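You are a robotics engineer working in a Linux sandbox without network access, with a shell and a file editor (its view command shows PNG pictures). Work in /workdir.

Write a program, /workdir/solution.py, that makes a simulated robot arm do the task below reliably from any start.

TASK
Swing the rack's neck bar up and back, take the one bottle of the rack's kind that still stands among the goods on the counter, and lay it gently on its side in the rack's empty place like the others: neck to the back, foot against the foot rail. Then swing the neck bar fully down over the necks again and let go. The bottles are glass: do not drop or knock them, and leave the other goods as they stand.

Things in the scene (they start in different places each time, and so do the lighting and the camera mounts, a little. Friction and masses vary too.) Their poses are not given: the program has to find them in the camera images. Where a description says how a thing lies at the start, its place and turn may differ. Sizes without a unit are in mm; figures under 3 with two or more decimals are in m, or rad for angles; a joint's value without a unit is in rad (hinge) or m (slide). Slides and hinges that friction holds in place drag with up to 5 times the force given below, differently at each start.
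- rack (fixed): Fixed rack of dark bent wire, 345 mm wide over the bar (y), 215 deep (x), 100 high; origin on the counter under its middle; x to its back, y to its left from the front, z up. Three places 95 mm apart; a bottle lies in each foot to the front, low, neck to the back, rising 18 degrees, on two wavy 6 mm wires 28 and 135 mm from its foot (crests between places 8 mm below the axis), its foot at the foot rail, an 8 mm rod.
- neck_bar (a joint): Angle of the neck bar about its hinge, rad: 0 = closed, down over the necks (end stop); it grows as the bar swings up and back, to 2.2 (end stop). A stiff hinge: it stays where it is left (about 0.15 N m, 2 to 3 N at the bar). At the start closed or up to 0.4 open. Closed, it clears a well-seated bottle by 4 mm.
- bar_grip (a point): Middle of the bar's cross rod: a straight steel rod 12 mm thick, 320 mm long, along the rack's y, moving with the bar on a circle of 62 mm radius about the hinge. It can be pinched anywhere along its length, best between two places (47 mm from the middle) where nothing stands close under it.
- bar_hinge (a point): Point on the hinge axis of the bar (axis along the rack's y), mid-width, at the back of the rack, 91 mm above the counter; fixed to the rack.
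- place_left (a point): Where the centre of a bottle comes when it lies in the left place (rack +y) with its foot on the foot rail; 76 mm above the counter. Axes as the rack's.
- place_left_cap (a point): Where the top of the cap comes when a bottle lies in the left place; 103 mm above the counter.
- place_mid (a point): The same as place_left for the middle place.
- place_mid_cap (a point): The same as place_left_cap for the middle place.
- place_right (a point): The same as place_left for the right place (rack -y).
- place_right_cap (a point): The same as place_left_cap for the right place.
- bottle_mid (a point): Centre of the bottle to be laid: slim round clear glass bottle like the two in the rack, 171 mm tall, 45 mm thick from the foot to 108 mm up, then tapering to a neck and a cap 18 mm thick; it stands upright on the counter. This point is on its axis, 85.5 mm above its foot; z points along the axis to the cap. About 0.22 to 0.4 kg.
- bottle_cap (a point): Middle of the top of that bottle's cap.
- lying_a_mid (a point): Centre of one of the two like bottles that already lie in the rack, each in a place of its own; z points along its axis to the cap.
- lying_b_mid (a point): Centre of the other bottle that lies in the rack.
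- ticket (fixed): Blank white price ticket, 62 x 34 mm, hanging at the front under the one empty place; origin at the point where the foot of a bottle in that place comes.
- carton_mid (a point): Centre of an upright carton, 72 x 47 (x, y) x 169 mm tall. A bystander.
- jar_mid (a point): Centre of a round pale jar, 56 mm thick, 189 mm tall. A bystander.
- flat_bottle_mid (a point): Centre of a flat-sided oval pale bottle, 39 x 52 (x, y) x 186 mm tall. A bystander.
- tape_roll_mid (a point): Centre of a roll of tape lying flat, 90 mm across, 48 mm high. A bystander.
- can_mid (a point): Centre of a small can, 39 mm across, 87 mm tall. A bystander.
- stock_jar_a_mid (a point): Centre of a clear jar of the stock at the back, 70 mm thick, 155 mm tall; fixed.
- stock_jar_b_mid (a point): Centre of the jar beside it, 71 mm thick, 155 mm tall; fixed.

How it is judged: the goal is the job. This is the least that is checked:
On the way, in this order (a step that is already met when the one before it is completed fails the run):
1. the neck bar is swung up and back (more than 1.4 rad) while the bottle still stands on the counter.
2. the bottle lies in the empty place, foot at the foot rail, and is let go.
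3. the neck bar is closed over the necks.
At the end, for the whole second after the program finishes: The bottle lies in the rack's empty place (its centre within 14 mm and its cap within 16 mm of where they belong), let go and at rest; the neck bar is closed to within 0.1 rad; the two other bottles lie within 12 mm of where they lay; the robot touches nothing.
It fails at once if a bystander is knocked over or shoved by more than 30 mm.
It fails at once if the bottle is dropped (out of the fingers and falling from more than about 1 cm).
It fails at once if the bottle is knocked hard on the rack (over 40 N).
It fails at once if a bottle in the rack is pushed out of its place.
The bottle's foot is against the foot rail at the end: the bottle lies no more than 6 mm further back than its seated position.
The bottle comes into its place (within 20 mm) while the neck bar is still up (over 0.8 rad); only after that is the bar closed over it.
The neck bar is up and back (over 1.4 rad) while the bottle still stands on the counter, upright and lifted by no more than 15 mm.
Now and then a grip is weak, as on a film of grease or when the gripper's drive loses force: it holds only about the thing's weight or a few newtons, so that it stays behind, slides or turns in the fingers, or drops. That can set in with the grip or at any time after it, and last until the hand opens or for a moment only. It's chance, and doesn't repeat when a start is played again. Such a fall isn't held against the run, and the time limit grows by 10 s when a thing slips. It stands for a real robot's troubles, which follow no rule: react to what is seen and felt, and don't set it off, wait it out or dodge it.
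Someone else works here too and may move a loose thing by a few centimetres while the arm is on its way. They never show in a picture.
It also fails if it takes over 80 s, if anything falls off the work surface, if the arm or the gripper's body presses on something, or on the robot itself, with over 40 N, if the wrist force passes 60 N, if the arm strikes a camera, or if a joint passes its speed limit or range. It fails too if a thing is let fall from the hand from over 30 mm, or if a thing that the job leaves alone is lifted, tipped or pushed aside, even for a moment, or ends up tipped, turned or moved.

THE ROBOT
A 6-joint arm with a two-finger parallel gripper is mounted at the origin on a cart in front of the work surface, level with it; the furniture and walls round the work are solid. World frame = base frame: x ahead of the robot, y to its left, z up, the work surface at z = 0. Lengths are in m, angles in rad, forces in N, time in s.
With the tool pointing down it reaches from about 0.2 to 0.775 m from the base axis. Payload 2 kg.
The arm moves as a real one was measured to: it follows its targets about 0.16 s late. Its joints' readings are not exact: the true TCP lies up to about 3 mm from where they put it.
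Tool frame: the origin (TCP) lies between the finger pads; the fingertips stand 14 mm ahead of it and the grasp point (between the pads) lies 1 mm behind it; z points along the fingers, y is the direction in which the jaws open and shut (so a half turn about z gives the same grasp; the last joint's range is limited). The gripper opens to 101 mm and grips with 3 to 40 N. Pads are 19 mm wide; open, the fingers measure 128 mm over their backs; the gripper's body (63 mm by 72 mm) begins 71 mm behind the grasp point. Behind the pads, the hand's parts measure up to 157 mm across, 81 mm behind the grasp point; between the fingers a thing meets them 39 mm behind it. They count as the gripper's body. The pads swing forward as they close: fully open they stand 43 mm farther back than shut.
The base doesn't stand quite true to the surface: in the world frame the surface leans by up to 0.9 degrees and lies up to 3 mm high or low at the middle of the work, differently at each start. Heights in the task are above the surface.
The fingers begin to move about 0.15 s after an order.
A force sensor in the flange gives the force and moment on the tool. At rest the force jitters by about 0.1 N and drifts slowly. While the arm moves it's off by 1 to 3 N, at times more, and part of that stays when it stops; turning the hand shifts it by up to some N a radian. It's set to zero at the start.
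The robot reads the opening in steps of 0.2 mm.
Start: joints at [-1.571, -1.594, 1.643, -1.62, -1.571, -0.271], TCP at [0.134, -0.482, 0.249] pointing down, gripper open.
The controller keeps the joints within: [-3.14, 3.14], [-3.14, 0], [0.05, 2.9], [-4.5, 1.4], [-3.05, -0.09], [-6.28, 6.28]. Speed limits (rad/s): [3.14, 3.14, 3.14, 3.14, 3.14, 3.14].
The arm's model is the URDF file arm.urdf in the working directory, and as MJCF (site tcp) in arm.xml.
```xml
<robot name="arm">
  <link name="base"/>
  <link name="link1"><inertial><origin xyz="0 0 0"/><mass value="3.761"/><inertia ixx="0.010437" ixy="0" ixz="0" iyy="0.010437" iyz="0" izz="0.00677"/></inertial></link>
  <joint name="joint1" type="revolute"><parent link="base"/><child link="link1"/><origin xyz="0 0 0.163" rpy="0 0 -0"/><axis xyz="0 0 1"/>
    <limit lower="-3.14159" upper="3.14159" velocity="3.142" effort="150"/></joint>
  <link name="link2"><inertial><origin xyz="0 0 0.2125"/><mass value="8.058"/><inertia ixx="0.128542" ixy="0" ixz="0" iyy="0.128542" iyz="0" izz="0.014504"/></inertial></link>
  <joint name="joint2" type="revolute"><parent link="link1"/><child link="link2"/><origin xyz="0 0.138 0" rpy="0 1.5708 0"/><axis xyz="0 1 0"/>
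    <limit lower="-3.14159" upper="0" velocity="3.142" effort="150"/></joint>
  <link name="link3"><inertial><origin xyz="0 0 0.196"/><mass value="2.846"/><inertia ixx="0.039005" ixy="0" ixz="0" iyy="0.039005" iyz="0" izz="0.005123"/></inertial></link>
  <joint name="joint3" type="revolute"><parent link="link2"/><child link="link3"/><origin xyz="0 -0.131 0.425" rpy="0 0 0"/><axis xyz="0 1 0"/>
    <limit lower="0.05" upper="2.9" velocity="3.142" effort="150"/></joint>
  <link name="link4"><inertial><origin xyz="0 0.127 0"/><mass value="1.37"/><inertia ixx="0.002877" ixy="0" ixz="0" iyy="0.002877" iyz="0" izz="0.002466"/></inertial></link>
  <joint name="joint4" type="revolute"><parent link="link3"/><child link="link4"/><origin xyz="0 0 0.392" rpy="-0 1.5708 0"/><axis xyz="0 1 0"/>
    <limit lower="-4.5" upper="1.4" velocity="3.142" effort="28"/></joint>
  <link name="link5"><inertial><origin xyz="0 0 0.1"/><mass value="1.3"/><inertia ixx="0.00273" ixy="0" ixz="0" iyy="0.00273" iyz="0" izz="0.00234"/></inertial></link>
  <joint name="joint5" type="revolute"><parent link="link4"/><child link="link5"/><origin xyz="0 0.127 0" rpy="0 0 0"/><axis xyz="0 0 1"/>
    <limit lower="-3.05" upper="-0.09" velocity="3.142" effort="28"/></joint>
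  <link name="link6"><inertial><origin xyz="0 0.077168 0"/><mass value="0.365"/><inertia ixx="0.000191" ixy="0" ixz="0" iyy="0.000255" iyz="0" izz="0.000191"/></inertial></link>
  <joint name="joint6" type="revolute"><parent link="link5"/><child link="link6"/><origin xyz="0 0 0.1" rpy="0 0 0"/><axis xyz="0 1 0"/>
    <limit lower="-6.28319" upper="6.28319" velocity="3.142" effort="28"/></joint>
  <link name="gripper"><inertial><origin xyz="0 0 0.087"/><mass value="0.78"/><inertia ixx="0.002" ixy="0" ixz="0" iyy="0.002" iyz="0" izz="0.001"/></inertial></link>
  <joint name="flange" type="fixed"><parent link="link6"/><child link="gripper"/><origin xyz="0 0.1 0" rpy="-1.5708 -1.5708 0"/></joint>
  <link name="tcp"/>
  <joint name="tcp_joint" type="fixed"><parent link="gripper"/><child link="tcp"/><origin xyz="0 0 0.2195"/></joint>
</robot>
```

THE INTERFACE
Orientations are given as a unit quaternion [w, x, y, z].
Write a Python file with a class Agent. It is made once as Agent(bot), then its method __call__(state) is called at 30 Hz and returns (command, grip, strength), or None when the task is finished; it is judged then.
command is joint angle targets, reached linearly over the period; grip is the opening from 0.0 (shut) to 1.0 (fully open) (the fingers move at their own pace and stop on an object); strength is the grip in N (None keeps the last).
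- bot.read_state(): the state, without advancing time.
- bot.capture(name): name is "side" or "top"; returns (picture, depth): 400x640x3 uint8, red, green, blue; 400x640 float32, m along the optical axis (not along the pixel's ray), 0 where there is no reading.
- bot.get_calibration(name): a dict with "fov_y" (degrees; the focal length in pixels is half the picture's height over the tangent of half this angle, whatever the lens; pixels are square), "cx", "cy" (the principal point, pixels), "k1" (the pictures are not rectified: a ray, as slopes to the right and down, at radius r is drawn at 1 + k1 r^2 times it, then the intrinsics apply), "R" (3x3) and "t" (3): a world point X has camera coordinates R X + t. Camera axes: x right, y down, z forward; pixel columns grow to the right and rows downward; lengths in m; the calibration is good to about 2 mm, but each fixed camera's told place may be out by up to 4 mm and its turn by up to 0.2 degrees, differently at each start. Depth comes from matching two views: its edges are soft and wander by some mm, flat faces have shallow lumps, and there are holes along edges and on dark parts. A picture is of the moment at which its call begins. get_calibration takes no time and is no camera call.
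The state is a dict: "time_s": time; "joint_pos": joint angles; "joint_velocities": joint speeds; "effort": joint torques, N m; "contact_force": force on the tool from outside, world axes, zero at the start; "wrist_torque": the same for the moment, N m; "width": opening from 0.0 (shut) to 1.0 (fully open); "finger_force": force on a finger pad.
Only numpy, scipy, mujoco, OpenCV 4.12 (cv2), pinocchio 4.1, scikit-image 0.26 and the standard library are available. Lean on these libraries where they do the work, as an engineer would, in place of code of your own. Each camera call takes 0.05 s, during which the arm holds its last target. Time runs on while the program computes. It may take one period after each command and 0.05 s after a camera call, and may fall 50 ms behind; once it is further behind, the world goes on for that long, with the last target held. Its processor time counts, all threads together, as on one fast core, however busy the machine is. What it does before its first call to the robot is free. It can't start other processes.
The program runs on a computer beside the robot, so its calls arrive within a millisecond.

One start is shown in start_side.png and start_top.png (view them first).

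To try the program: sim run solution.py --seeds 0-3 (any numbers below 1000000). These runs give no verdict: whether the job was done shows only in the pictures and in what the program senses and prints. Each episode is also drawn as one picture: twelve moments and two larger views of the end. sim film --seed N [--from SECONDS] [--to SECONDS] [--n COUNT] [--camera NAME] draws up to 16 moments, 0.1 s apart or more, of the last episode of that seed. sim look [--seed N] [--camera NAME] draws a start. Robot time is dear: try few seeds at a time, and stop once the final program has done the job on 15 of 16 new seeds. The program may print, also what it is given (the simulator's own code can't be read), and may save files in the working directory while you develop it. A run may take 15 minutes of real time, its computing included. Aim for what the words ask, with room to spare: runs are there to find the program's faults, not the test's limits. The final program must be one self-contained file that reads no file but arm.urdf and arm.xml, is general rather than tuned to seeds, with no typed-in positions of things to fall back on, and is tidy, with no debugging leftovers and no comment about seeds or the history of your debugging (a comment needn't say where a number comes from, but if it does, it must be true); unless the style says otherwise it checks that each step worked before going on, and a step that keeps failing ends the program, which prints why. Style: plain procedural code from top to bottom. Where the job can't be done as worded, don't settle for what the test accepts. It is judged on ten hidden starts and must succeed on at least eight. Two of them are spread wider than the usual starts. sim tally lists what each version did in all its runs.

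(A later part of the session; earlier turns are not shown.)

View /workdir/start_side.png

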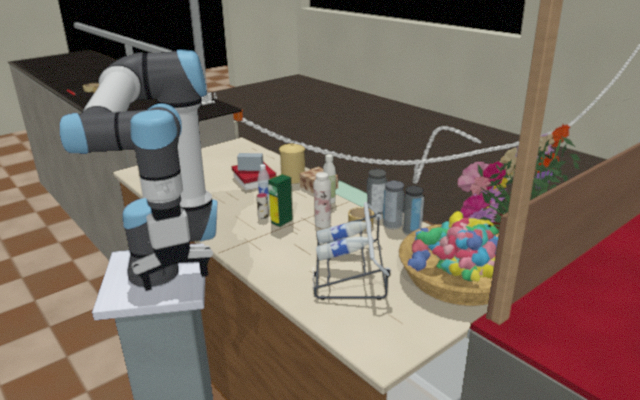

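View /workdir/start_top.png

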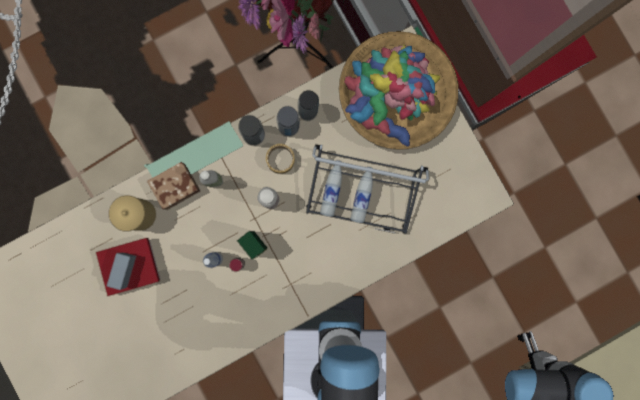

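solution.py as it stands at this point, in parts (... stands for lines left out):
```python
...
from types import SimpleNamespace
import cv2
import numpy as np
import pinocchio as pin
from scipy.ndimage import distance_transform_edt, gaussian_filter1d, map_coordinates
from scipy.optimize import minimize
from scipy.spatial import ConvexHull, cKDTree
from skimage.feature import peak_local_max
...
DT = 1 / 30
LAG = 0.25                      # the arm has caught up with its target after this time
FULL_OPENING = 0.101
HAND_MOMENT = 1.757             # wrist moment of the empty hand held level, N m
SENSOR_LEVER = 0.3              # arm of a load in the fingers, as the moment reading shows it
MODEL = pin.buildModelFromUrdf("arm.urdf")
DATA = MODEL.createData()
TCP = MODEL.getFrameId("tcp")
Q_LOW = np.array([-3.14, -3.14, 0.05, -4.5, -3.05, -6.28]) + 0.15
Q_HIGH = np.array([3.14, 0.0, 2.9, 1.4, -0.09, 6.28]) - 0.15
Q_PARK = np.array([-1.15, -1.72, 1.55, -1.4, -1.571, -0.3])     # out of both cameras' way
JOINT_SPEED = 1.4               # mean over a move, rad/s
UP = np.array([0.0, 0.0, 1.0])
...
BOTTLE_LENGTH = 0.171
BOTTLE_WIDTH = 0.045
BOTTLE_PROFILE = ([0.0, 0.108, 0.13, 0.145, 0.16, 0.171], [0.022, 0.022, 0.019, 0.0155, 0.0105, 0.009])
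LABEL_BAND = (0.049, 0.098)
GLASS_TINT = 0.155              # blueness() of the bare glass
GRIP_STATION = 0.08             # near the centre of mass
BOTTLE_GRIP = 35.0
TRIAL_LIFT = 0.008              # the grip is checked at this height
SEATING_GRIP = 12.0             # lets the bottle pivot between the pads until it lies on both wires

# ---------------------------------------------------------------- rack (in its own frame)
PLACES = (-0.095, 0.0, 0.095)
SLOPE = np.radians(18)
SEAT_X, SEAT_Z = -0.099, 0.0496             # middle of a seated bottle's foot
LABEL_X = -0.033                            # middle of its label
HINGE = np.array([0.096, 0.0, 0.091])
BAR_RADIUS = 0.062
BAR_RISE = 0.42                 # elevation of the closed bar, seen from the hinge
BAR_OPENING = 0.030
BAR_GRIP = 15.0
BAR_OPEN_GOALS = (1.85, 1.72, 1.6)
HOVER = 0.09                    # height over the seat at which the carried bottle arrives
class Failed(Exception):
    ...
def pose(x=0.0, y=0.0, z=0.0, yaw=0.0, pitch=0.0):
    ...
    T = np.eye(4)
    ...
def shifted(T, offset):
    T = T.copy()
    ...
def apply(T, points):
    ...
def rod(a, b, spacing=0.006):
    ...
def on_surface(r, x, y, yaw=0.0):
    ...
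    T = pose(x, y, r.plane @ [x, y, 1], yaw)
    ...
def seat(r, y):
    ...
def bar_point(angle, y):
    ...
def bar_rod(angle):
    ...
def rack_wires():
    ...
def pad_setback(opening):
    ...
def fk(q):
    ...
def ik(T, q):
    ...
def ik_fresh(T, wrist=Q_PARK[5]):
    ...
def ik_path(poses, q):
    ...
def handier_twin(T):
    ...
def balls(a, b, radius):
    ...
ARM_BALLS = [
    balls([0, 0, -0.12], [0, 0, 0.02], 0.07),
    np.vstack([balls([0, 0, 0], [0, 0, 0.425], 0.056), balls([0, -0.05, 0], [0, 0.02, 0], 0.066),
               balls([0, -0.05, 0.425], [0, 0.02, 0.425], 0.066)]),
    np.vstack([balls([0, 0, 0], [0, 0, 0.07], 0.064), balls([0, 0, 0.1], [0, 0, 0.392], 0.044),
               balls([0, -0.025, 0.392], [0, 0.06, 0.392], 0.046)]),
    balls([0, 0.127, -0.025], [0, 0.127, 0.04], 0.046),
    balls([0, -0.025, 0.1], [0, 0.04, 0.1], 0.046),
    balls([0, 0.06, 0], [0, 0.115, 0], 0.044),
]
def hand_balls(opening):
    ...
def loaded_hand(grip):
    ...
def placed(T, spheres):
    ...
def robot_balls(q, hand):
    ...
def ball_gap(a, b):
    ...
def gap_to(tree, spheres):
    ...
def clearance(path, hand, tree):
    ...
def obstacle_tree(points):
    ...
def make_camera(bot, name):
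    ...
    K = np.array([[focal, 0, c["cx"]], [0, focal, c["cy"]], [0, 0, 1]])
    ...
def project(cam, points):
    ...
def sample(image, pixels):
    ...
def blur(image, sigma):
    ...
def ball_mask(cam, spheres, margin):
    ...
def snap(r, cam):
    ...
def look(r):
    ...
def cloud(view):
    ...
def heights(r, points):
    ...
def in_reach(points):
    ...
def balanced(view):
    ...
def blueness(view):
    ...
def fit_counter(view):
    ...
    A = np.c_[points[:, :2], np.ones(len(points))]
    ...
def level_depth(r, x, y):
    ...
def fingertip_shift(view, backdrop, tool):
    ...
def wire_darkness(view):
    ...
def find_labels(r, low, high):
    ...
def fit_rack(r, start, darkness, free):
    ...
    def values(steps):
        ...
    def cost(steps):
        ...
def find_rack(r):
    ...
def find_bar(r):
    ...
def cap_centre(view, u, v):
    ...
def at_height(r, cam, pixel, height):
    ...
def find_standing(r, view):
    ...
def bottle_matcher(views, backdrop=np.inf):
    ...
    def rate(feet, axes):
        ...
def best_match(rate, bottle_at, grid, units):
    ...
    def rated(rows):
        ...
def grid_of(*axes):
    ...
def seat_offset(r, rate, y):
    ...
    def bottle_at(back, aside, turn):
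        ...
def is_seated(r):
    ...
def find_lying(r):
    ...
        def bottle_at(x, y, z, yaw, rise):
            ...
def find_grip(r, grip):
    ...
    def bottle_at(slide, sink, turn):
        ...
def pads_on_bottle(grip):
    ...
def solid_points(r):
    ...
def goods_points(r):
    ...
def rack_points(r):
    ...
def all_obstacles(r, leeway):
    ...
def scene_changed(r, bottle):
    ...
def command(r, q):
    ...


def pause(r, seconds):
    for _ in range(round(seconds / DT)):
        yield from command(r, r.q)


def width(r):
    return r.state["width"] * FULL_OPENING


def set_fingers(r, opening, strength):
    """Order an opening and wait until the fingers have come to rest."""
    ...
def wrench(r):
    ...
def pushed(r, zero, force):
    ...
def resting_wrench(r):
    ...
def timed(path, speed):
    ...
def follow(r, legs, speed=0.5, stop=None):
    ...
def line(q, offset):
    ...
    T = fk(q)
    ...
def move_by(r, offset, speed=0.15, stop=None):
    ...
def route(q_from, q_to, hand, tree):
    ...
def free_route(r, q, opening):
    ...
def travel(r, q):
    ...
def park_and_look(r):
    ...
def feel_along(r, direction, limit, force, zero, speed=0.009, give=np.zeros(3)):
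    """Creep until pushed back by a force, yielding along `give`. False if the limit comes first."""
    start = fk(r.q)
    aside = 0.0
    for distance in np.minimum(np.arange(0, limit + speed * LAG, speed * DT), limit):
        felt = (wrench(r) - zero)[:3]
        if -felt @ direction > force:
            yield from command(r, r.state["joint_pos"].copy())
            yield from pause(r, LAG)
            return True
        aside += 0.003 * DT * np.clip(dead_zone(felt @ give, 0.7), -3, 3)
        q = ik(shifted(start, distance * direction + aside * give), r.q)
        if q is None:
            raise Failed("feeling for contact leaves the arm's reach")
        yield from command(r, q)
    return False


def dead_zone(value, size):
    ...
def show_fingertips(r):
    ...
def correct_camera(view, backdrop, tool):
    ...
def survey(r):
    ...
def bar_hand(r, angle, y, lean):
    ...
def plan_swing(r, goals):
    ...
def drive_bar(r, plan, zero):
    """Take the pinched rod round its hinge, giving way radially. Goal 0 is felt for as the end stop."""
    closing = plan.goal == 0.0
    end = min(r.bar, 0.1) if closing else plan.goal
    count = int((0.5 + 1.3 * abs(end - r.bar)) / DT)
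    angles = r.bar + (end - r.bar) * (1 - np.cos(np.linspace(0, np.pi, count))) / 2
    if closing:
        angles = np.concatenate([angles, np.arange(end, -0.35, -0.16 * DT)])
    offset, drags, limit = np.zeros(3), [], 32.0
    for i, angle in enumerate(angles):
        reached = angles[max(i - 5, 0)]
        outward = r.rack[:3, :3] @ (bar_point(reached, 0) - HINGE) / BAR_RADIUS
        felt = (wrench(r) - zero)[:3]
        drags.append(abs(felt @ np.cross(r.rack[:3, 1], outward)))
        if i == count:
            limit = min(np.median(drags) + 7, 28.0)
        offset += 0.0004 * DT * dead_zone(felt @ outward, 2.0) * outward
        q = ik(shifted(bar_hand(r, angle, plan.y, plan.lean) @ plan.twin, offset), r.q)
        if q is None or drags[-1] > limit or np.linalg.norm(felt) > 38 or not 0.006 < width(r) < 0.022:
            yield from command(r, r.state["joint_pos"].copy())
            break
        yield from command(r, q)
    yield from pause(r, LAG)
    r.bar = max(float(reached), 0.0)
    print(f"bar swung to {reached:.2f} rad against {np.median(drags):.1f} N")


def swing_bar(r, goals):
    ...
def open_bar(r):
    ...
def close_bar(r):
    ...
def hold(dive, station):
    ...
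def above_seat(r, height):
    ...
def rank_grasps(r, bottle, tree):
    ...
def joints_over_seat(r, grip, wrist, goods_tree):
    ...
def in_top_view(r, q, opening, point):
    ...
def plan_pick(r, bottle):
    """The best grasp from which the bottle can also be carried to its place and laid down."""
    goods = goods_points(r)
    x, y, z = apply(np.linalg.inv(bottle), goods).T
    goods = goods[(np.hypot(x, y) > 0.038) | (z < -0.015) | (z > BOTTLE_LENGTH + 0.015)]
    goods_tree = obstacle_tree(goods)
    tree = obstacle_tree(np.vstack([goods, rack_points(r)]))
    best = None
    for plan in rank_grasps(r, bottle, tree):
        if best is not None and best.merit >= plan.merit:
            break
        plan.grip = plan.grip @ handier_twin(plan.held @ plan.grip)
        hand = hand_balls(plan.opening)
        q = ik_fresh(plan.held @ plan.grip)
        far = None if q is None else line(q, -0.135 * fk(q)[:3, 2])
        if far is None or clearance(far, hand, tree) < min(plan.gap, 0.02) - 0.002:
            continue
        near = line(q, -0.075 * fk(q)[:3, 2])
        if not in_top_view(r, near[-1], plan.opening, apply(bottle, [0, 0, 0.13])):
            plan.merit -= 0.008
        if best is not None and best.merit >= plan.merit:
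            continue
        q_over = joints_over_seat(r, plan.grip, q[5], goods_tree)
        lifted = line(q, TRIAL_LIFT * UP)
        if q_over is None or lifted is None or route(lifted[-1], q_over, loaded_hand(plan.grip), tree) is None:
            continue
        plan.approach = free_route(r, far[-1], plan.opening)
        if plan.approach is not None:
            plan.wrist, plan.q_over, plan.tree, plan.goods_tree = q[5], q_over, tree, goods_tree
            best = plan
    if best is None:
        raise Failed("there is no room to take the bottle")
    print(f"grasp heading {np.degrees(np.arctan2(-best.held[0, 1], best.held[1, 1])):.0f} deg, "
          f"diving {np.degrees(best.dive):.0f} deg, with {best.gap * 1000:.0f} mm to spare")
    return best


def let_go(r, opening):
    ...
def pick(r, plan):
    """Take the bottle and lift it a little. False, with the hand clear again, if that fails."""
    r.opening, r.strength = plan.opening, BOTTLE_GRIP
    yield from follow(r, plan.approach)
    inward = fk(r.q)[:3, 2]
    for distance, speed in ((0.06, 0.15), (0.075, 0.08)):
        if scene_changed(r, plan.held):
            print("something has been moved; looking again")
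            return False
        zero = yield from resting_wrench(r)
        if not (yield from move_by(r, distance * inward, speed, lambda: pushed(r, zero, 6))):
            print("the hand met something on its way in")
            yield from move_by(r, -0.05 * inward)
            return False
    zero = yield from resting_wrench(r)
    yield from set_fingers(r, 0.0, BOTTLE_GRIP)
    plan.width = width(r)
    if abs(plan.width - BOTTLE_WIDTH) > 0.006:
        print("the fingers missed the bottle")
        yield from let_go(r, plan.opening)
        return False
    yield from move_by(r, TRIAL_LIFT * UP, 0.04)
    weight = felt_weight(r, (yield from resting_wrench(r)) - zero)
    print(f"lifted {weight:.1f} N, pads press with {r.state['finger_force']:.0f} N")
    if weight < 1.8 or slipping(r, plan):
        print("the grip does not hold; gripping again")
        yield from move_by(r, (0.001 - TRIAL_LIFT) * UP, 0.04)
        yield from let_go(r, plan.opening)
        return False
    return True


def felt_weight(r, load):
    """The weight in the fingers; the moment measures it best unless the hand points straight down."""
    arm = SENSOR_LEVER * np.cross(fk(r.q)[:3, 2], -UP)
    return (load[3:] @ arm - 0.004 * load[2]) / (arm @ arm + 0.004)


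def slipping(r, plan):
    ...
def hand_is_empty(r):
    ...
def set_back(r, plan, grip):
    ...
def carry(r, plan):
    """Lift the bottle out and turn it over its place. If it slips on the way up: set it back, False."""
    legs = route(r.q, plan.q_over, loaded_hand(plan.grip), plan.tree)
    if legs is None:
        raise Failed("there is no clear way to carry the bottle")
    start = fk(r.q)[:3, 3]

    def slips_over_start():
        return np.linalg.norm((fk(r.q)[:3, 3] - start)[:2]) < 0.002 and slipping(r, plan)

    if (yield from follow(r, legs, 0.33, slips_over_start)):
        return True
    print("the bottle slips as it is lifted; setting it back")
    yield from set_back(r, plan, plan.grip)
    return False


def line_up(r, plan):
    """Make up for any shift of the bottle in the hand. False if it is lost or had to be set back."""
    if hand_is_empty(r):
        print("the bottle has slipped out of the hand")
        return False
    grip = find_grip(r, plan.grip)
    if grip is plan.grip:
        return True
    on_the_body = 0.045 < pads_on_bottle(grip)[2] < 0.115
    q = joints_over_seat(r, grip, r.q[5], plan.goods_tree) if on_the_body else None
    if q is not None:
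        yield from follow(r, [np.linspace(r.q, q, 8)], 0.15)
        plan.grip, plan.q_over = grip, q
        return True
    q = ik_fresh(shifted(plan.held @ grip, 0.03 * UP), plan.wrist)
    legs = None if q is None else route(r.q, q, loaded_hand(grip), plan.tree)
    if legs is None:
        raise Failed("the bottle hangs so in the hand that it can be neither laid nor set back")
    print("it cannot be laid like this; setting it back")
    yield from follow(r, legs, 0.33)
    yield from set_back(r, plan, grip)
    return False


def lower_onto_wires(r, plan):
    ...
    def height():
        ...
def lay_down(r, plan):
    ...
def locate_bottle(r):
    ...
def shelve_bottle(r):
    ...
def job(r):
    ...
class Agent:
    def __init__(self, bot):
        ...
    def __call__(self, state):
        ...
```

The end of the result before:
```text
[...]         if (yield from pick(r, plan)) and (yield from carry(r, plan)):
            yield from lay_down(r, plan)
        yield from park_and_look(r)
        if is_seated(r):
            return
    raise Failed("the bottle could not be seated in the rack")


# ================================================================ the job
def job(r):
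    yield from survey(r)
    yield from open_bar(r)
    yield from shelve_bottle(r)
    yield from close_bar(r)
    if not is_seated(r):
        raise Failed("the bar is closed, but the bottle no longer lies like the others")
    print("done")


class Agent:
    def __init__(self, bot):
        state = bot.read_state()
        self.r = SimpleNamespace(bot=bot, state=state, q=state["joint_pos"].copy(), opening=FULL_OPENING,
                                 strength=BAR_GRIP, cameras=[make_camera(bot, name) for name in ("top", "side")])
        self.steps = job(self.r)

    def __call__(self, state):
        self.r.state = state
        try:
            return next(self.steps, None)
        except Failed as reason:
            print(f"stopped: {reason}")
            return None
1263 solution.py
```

```bash
cd /workdir; python3 - <<'E'
exec(open('ed.py').read())
rep('''            yield from command(r, r.state["joint_pos"].copy())
            yield from pause(r, LAG)
''','''            yield from halt(r)
            yield from pause(r, LAG)
''')
rep('''            yield from command(r, r.state["joint_pos"].copy())
            break''','''            yield from halt(r)
            break''')
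rep("def width(r):",'''def halt(r):
    """Take the target, which runs ahead of the arm, back to where the arm is now."""
    here = r.state["joint_pos"]
    for q in np.linspace(r.q, here, int(np.abs(here - r.q).max() / (JOINT_SPEED * DT)) + 2)[1:]:
        yield from command(r, q)


def width(r):''')
between("    yield from move_by(r, TRIAL_LIFT * UP, 0.04)","def felt_weight",'''    # A bottle that has come up with the hand still hangs free when lowered half the way back.
    yield from move_by(r, 2 * TRIAL_LIFT * UP, 0.04)
    yield from move_by(r, -TRIAL_LIFT * UP, 0.04)
    weight = felt_weight(r, (yield from resting_wrench(r)) - zero)
    if weight < 1.4 or slipping(r, plan):
        print("the grip does not hold; gripping again")
        yield from move_by(r, -0.7 * TRIAL_LIFT * UP, 0.04)
        yield from let_go(r, plan.opening)
        return False
    print(f"holding the bottle, {weight:.1f} N")
    return True


''')
rep("TRIAL_LIFT = 0.008 ","TRIAL_LIFT = 0.004 ")
between("        if q_over is None or lifted is None or route(","        plan.approach = free_route",'''        if q_over is None or lifted is None:
            continue
        plan.carry = route(lifted[-1], q_over, loaded_hand(plan.grip), tree)
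        if plan.carry is None:
            continue
''')
between("    legs = route(r.q, plan.q_over, loaded_hand(plan.grip), plan.tree)","    start = fk(r.q)[:3, 3]\n\n    def slips","")
rep("follow(r, legs, 0.33, slips_over_start)","follow(r, plan.carry, CARRY_SPEED, slips_over_start)")
rep("follow(r, legs, 0.33)","follow(r, legs, CARRY_SPEED)")
rep("TRIAL_LIFT = 0.004 ","CARRY_SPEED = 0.33\nTRIAL_LIFT = 0.004 ")
save()
E
grep -oE "^def \w+" solution.py | sort | uniq -d; for f in $(grep -oP "^def \K\w+" solution.py); do [ $(grep -cw $f solution.py) -lt 2 ] && echo unused $f; done; sed -n '715,935p' solution.py; sim run solution.py --seeds 100-103 | grep -v corrected
```

```text
    axis = fk(r.state["joint_pos"])[:3, 2]
    return np.concatenate([r.state["contact_force"], r.state["wrist_torque"] + HAND_MOMENT * np.cross(axis, UP)])


def pushed(r, zero, force):
    return np.linalg.norm((wrench(r) - zero)[:3]) > force


def resting_wrench(r):
    readings = []
    for _ in range(5):
        yield from command(r, r.q)
        readings.append(wrench(r))
    return np.mean(readings, axis=0)


def timed(path, speed):
    """A joint path resampled at the control rate, starting and stopping smoothly."""
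    tips = np.array([fk(q)[:3, 3] for q in path])
    steps = np.maximum(np.linalg.norm(np.diff(tips, axis=0), axis=1) / speed,
                       np.abs(np.diff(path, axis=0)).max(1) / JOINT_SPEED)
    clock = np.concatenate([[0], np.cumsum(steps + 1e-9)])
    times = clock[-1] * (1 - np.cos(np.linspace(0, np.pi, int((clock[-1] + 0.3) / DT)))) / 2
    return np.array([np.interp(times, clock, joint) for joint in path.T]).T


def follow(r, legs, speed=0.5, stop=None):
    """Run through joint paths, blending each into the next. False if stop() cut the move short."""
    overlap = 6
    moves = np.zeros((overlap, 6))
    for leg in legs:
        if np.abs(leg[-1] - leg[0]).max() > 1e-4:
            steps = np.diff(timed(leg, speed), axis=0)
            moves[-overlap:] += steps[:overlap]
            moves = np.vstack([moves, steps[overlap:]])
    moves = np.vstack([moves, np.zeros((round(LAG / DT), 6))])
    start = r.state["contact_force"]
    for q in r.q + np.cumsum(moves, axis=0):
        yield from command(r, q)
        if np.linalg.norm(r.state["contact_force"] - start) > 25:
            raise Failed("the hand ran into something")
        if stop is not None and stop():
            yield from pause(r, LAG)
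            return False
    return True


def line(q, offset):
    """Joint path that moves the TCP straight by an offset, or None."""
    T = fk(q)
    return ik_path([shifted(T, d) for d in rod(np.zeros(3), offset, 0.02)], q)


def move_by(r, offset, speed=0.15, stop=None):
    path = line(r.q, offset)
    if path is None:
        raise Failed("a straight move leaves the arm's reach")
    return (yield from follow(r, [path], speed, stop))


def route(q_from, q_to, hand, tree):
    """The lowest clear way in three legs (straight up, across, straight down), or None."""
    z_from, z_to = fk(q_from)[2, 3], fk(q_to)[2, 3]
    for level in min(z_from, z_to) + np.arange(0, 0.36, 0.04):
        up = line(q_from, max(level - z_from, 0) * UP)
        down = line(q_to, max(level - z_to, 0) * UP)
        if up is None or down is None:
            return None
        across = np.linspace(up[-1], down[-1], int(np.abs(up[-1] - down[-1]).max() / 0.05) + 2)
        if all(clearance([q], hand, tree) > 0.022 for q in across):
            return [up, across, down[::-1]]
    return None


def free_route(r, q, opening):
    """A way to q for the empty hand, if possible with leeway round the goods, or None."""
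    hand = hand_balls(opening)
    return route(r.q, q, hand, all_obstacles(r, 0.035)) or route(r.q, q, hand, all_obstacles(r, 0.0))


def travel(r, q):
    legs = free_route(r, q, max(r.opening, width(r)))
    if legs is None:
        raise Failed("there is no clear way for the arm")
    yield from follow(r, legs)


def park_and_look(r):
    yield from travel(r, Q_PARK)
    look(r)
    r.bar = find_bar(r)


def feel_along(r, direction, limit, force, zero, speed=0.009, give=np.zeros(3)):
    """Creep until pushed back by a force, yielding along `give`. False if the limit comes first."""
    start = fk(r.q)
    aside = 0.0
    for distance in np.minimum(np.arange(0, limit + speed * LAG, speed * DT), limit):
        felt = (wrench(r) - zero)[:3]
        if -felt @ direction > force:
            yield from halt(r)
            yield from pause(r, LAG)
            return True
        aside += 0.003 * DT * np.clip(dead_zone(felt @ give, 0.7), -3, 3)
        q = ik(shifted(start, distance * direction + aside * give), r.q)
        if q is None:
            raise Failed("feeling for contact leaves the arm's reach")
        yield from command(r, q)
    return False


def dead_zone(value, size):
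    return value - np.clip(value, -size, size)


# ================================================================ surveying
def show_fingertips(r):
    """Hold the shut fingertips before a pale backdrop and turn each camera to agree with them."""
    tree = all_obstacles(r, 0.0)
    hand = hand_balls(0.0)
    backdrops = [cv2.erode(np.minimum(balanced(view).mean(2), 0.9) * ~view.robot, np.ones((23, 23)))
                 for view in r.views]
    spots = np.mgrid[0.3:0.56:0.025, -0.25:0.26:0.025, 0.08:0.25:0.04].reshape(3, -1).T
    paleness = np.min([sample(image, project(cam, spots)) for cam, image in zip(r.cameras, backdrops)], axis=0)
    merit = paleness - 0.5 * np.linalg.norm(spots - r.rack[:3, 3] - 0.15 * UP, axis=1)
    for spot in spots[np.argsort(-merit)[:300]]:
        for yaw in (0.0, 0.6, -0.6):
            tool = pose(*spot, yaw, np.radians(140))
            tool = tool @ handier_twin(tool)
            q = ik_fresh(tool)
            if q is None or clearance([q], hand, tree) < 0.028:
                continue
            body = np.vstack(robot_balls(q, hand[hand[:, 2] < -0.06]))
            if any(sample(ball_mask(cam, body, 0.015), project(cam, spot[None]))[0] for cam in r.cameras):
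                continue
            legs = free_route(r, q, 0.0)
            if legs is None:
                continue
            r.opening = 0.0
            yield from follow(r, legs)
            yield from pause(r, 0.1)
            for backdrop in r.views:
                correct_camera(snap(r, backdrop.cam), backdrop, fk(r.state["joint_pos"]))
            return
    print("no place to show the fingertips; the cameras stay as calibrated")


def correct_camera(view, backdrop, tool):
    cam = view.cam
    shift, contrast = fingertip_shift(view, backdrop, tool)
    offset = -cam.R[:2].T @ shift * ((tool[:3, 3] - cam.eye) @ cam.R[2]) / cam.focal
    if contrast > 0.2 and np.linalg.norm(offset) < 0.014:
        cam.eye = cam.eye + offset
        print(f"{cam.name} camera corrected by {np.round(offset * 1000, 1)} mm, contrast {contrast:.2f}")
    else:
        print(f"{cam.name} camera did not see the fingertips well; it stays as calibrated")


def survey(r):
    """Find the counter, the rack and its bar; then again once the cameras agree with the arm."""
    look(r)
    r.plane = fit_counter(r.views[0])[0]
    r.plane[2] = -r.plane[:2] @ [0.5, 0.1]          # depth is biased; the counter is near z = 0 in mid-reach
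    level_depth(r, 0.5, 0.1)
    find_rack(r)
    r.bar = find_bar(r)
    yield from show_fingertips(r)
    find_rack(r)
    r.bar = find_bar(r)


# ================================================================ the neck bar
def bar_hand(r, angle, y, lean):
    """Tool pose that pinches the rod; the fingers point roughly at the hinge."""
    tilt = 0.62 * (BAR_RISE + angle - np.pi / 2)
    return (r.rack @ pose(*bar_point(angle, y), pitch=np.pi + min(tilt, lean))
            @ pose(z=pad_setback(0.012) - 0.002, yaw=np.pi / 2))


def plan_swing(r, goals):
    """Choose where to pinch the rod, how far to swing it and how far the hand leans back."""
    tree = obstacle_tree(goods_points(r))
    hand = hand_balls(BAR_OPENING)
    plans = []
    for goal in goals:
        angles = np.linspace(r.bar, goal, 8)
        swept = apply(r.rack, np.vstack([bar_rod(angle) for angle in angles]))
        rod_gap = gap_to(tree, np.c_[swept, np.full(len(swept), 0.01)]) if goal > r.bar else 1.0
        for y in (-0.0475, 0.0475):
            for lean in (0.4, 0.2, 0.0, -0.15):
                twin = handier_twin(bar_hand(r, r.bar, y, lean))
                poses = [bar_hand(r, angle, y, lean) @ twin for angle in angles]
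                poses = [poses[0] @ pose(z=-0.05)] + poses + [poses[-1] @ pose(z=-0.05)]
                q = ik_fresh(poses[0])
                path = None if q is None else ik_path(poses, q)
                if path is not None and path[:, 2].min() > 0.4:
                    gap = min(clearance(path, hand, tree), rod_gap, 0.02)
                    askew = max(BAR_RISE + max(goal, r.bar) - np.pi / 2 - lean, 0.4)
                    merit = gap + 0.01 * goal - 0.02 * askew - 0.005 * abs(y - r.empty)
                    plans.append(SimpleNamespace(merit=merit, gap=gap, goal=goal, y=y, lean=lean, twin=twin, q=q))
                    if gap >= 0.02:
                        break
    best = max(plans, key=lambda plan: plan.merit, default=None)
    if best is None or best.gap < 0.0:
        raise Failed("the bar cannot be swung without touching something")
    return best


def drive_bar(r, plan, zero):
    """Take the pinched rod round its hinge, giving way radially. Goal 0 is felt for as the end stop."""
    closing = plan.goal == 0.0
    end = min(r.bar, 0.1) if closing else plan.goal
    count = int((0.5 + 1.3 * abs(end - r.bar)) / DT)
    angles = r.bar + (end - r.bar) * (1 - np.cos(np.linspace(0, np.pi, count))) / 2
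    if closing:
        angles = np.concatenate([angles, np.arange(end, -0.35, -0.16 * DT)])
    offset, drags, limit = np.zeros(3), [], 32.0
    for i, angle in enumerate(angles):
        reached = angles[max(i - 5, 0)]
        outward = r.rack[:3, :3] @ (bar_point(reached, 0) - HINGE) / BAR_RADIUS
        felt = (wrench(r) - zero)[:3]
seed 100: ran (45.96 s, 1.16 s of it while the program computed)
  peaks (forces smoothed over 0.04 s; joint_speed as a share of its limit): {'wrist_N': 19.03, 'joint_speed': 0.61}
  printed:
    rack at (0.548, -0.027, -0.0018), yaw -7.4 deg, empty place at y = +0.095, match 0.28
    rack at (0.550, -0.020, -0.0044), yaw -7.3 deg, empty place at y = +0.095, match 0.28
    bar swung to 1.70 rad against 9.3 N
    bar seen at 1.72 rad
    grasp heading 50 deg, diving 45 deg, with 25 mm to spare
    holding the bottle, 3.8 N
    the foot is at the rail
    bottle in the place: -0.5 mm back, -0.4 mm aside, turned +0.6 deg against the others
    bar swung to -0.05 rad against 9.6 N
    bar seen at 0.03 rad
    bottle in the place: -0.1 mm back, -0.2 mm aside, turned +0.3 deg against the others
    done
seed 101: ran (47.3 s, 1.1 s of it while the program computed)
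  peaks (forces smoothed over 0.04 s; joint_speed as a share of its limit): {'wrist_N': 19.95, 'joint_speed': 0.61}
  printed:
    rack at (0.534, 0.008, -0.0051), yaw -11.7 deg, empty place at y = +0.000, match 0.35
    rack at (0.534, 0.010, -0.0051), yaw -11.5 deg, empty place at y = +0.000, match 0.34
    bar swung to 1.83 rad against 8.2 N
    bar seen at 1.87 rad
    grasp heading -10 deg, diving 45 deg, with 25 mm to spare
    holding the bottle, 2.7 N
    the foot is at the rail
    bottle in the place: -1.3 mm back, -0.9 mm aside, turned +0.4 deg against the others
    bar swung to -0.08 rad against 9.3 N
    bar seen at -0.03 rad
    bottle in the place: +1.8 mm back, -1.1 mm aside, turned +0.6 deg against the others
    done
seed 102: ran (50.99 s, 1.66 s of it while the program computed)
  peaks (forces smoothed over 0.04 s; joint_speed as a share of its limit): {'wrist_N': 19.82, 'joint_speed': 0.61}; upsets: ['bottle was moved 26 mm at 14.4 s']
  printed:
    rack at (0.577, -0.075, -0.0143), yaw 5.2 deg, empty place at y = +0.000, match 0.26
    rack at (0.573, -0.076, -0.0060), yaw 5.3 deg, empty place at y = +0.000, match 0.26
    bar swung to 1.70 rad against 8.0 N
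    bar seen at 1.75 rad
    grasp heading 10 deg, diving 45 deg, with 25 mm to spare
    something has been moved; looking again
    grasp heading 20 deg, diving 45 deg, with 25 mm to spare
    holding the bottle, 2.6 N
    the foot is at the rail
    bottle in the place: -0.6 mm back, -0.6 mm aside, turned +0.5 deg against the others
    bar swung to -0.09 rad against 8.1 N
    bar seen at 0.03 rad
    bottle in the place: -0.6 mm back, -2.0 mm aside, turned +1.4 deg against the others
    done
seed 103: ran (51.81 s, 1.64 s of it while the program computed)
  peaks (forces smoothed over 0.04 s; joint_speed as a share of its limit): {'wrist_N': 24.46, 'joint_speed': 0.61}; upsets: ['bottle was moved 18 mm at 13.4 s']
  printed:
    rack at (0.558, 0.001, -0.0006), yaw 6.2 deg, empty place at y = +0.095, match 0.30
    rack at (0.560, -0.007, -0.0061), yaw 6.3 deg, empty place at y = +0.095, match 0.31
    bar swung to 1.70 rad against 10.9 N
    bar seen at 1.72 rad
    grasp heading -180 deg, diving 45 deg, with 25 mm to spare
    something has been moved; looking again
    grasp heading -80 deg, diving 63 deg, with 25 mm to spare
    holding the bottle, 2.7 N
    the foot is at the rail
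    bottle in the place: -1.7 mm back, -0.3 mm aside, turned +0.4 deg against the others
    bar swung to -0.09 rad against 11.5 N
    bar seen at 0.01 rad
    bottle in the place: -2.2 mm back, +0.1 mm aside, turned -0.3 deg against the others
    done
seed 100 drawn, picture: /workdir/pics/film_44_100.png
seed 101 drawn, picture: /workdir/pics/film_44_101.png
seed 102 drawn, picture: /workdir/pics/film_44_102.png
seed 103 drawn, picture: /workdir/pics/film_44_103.png
4 run
```

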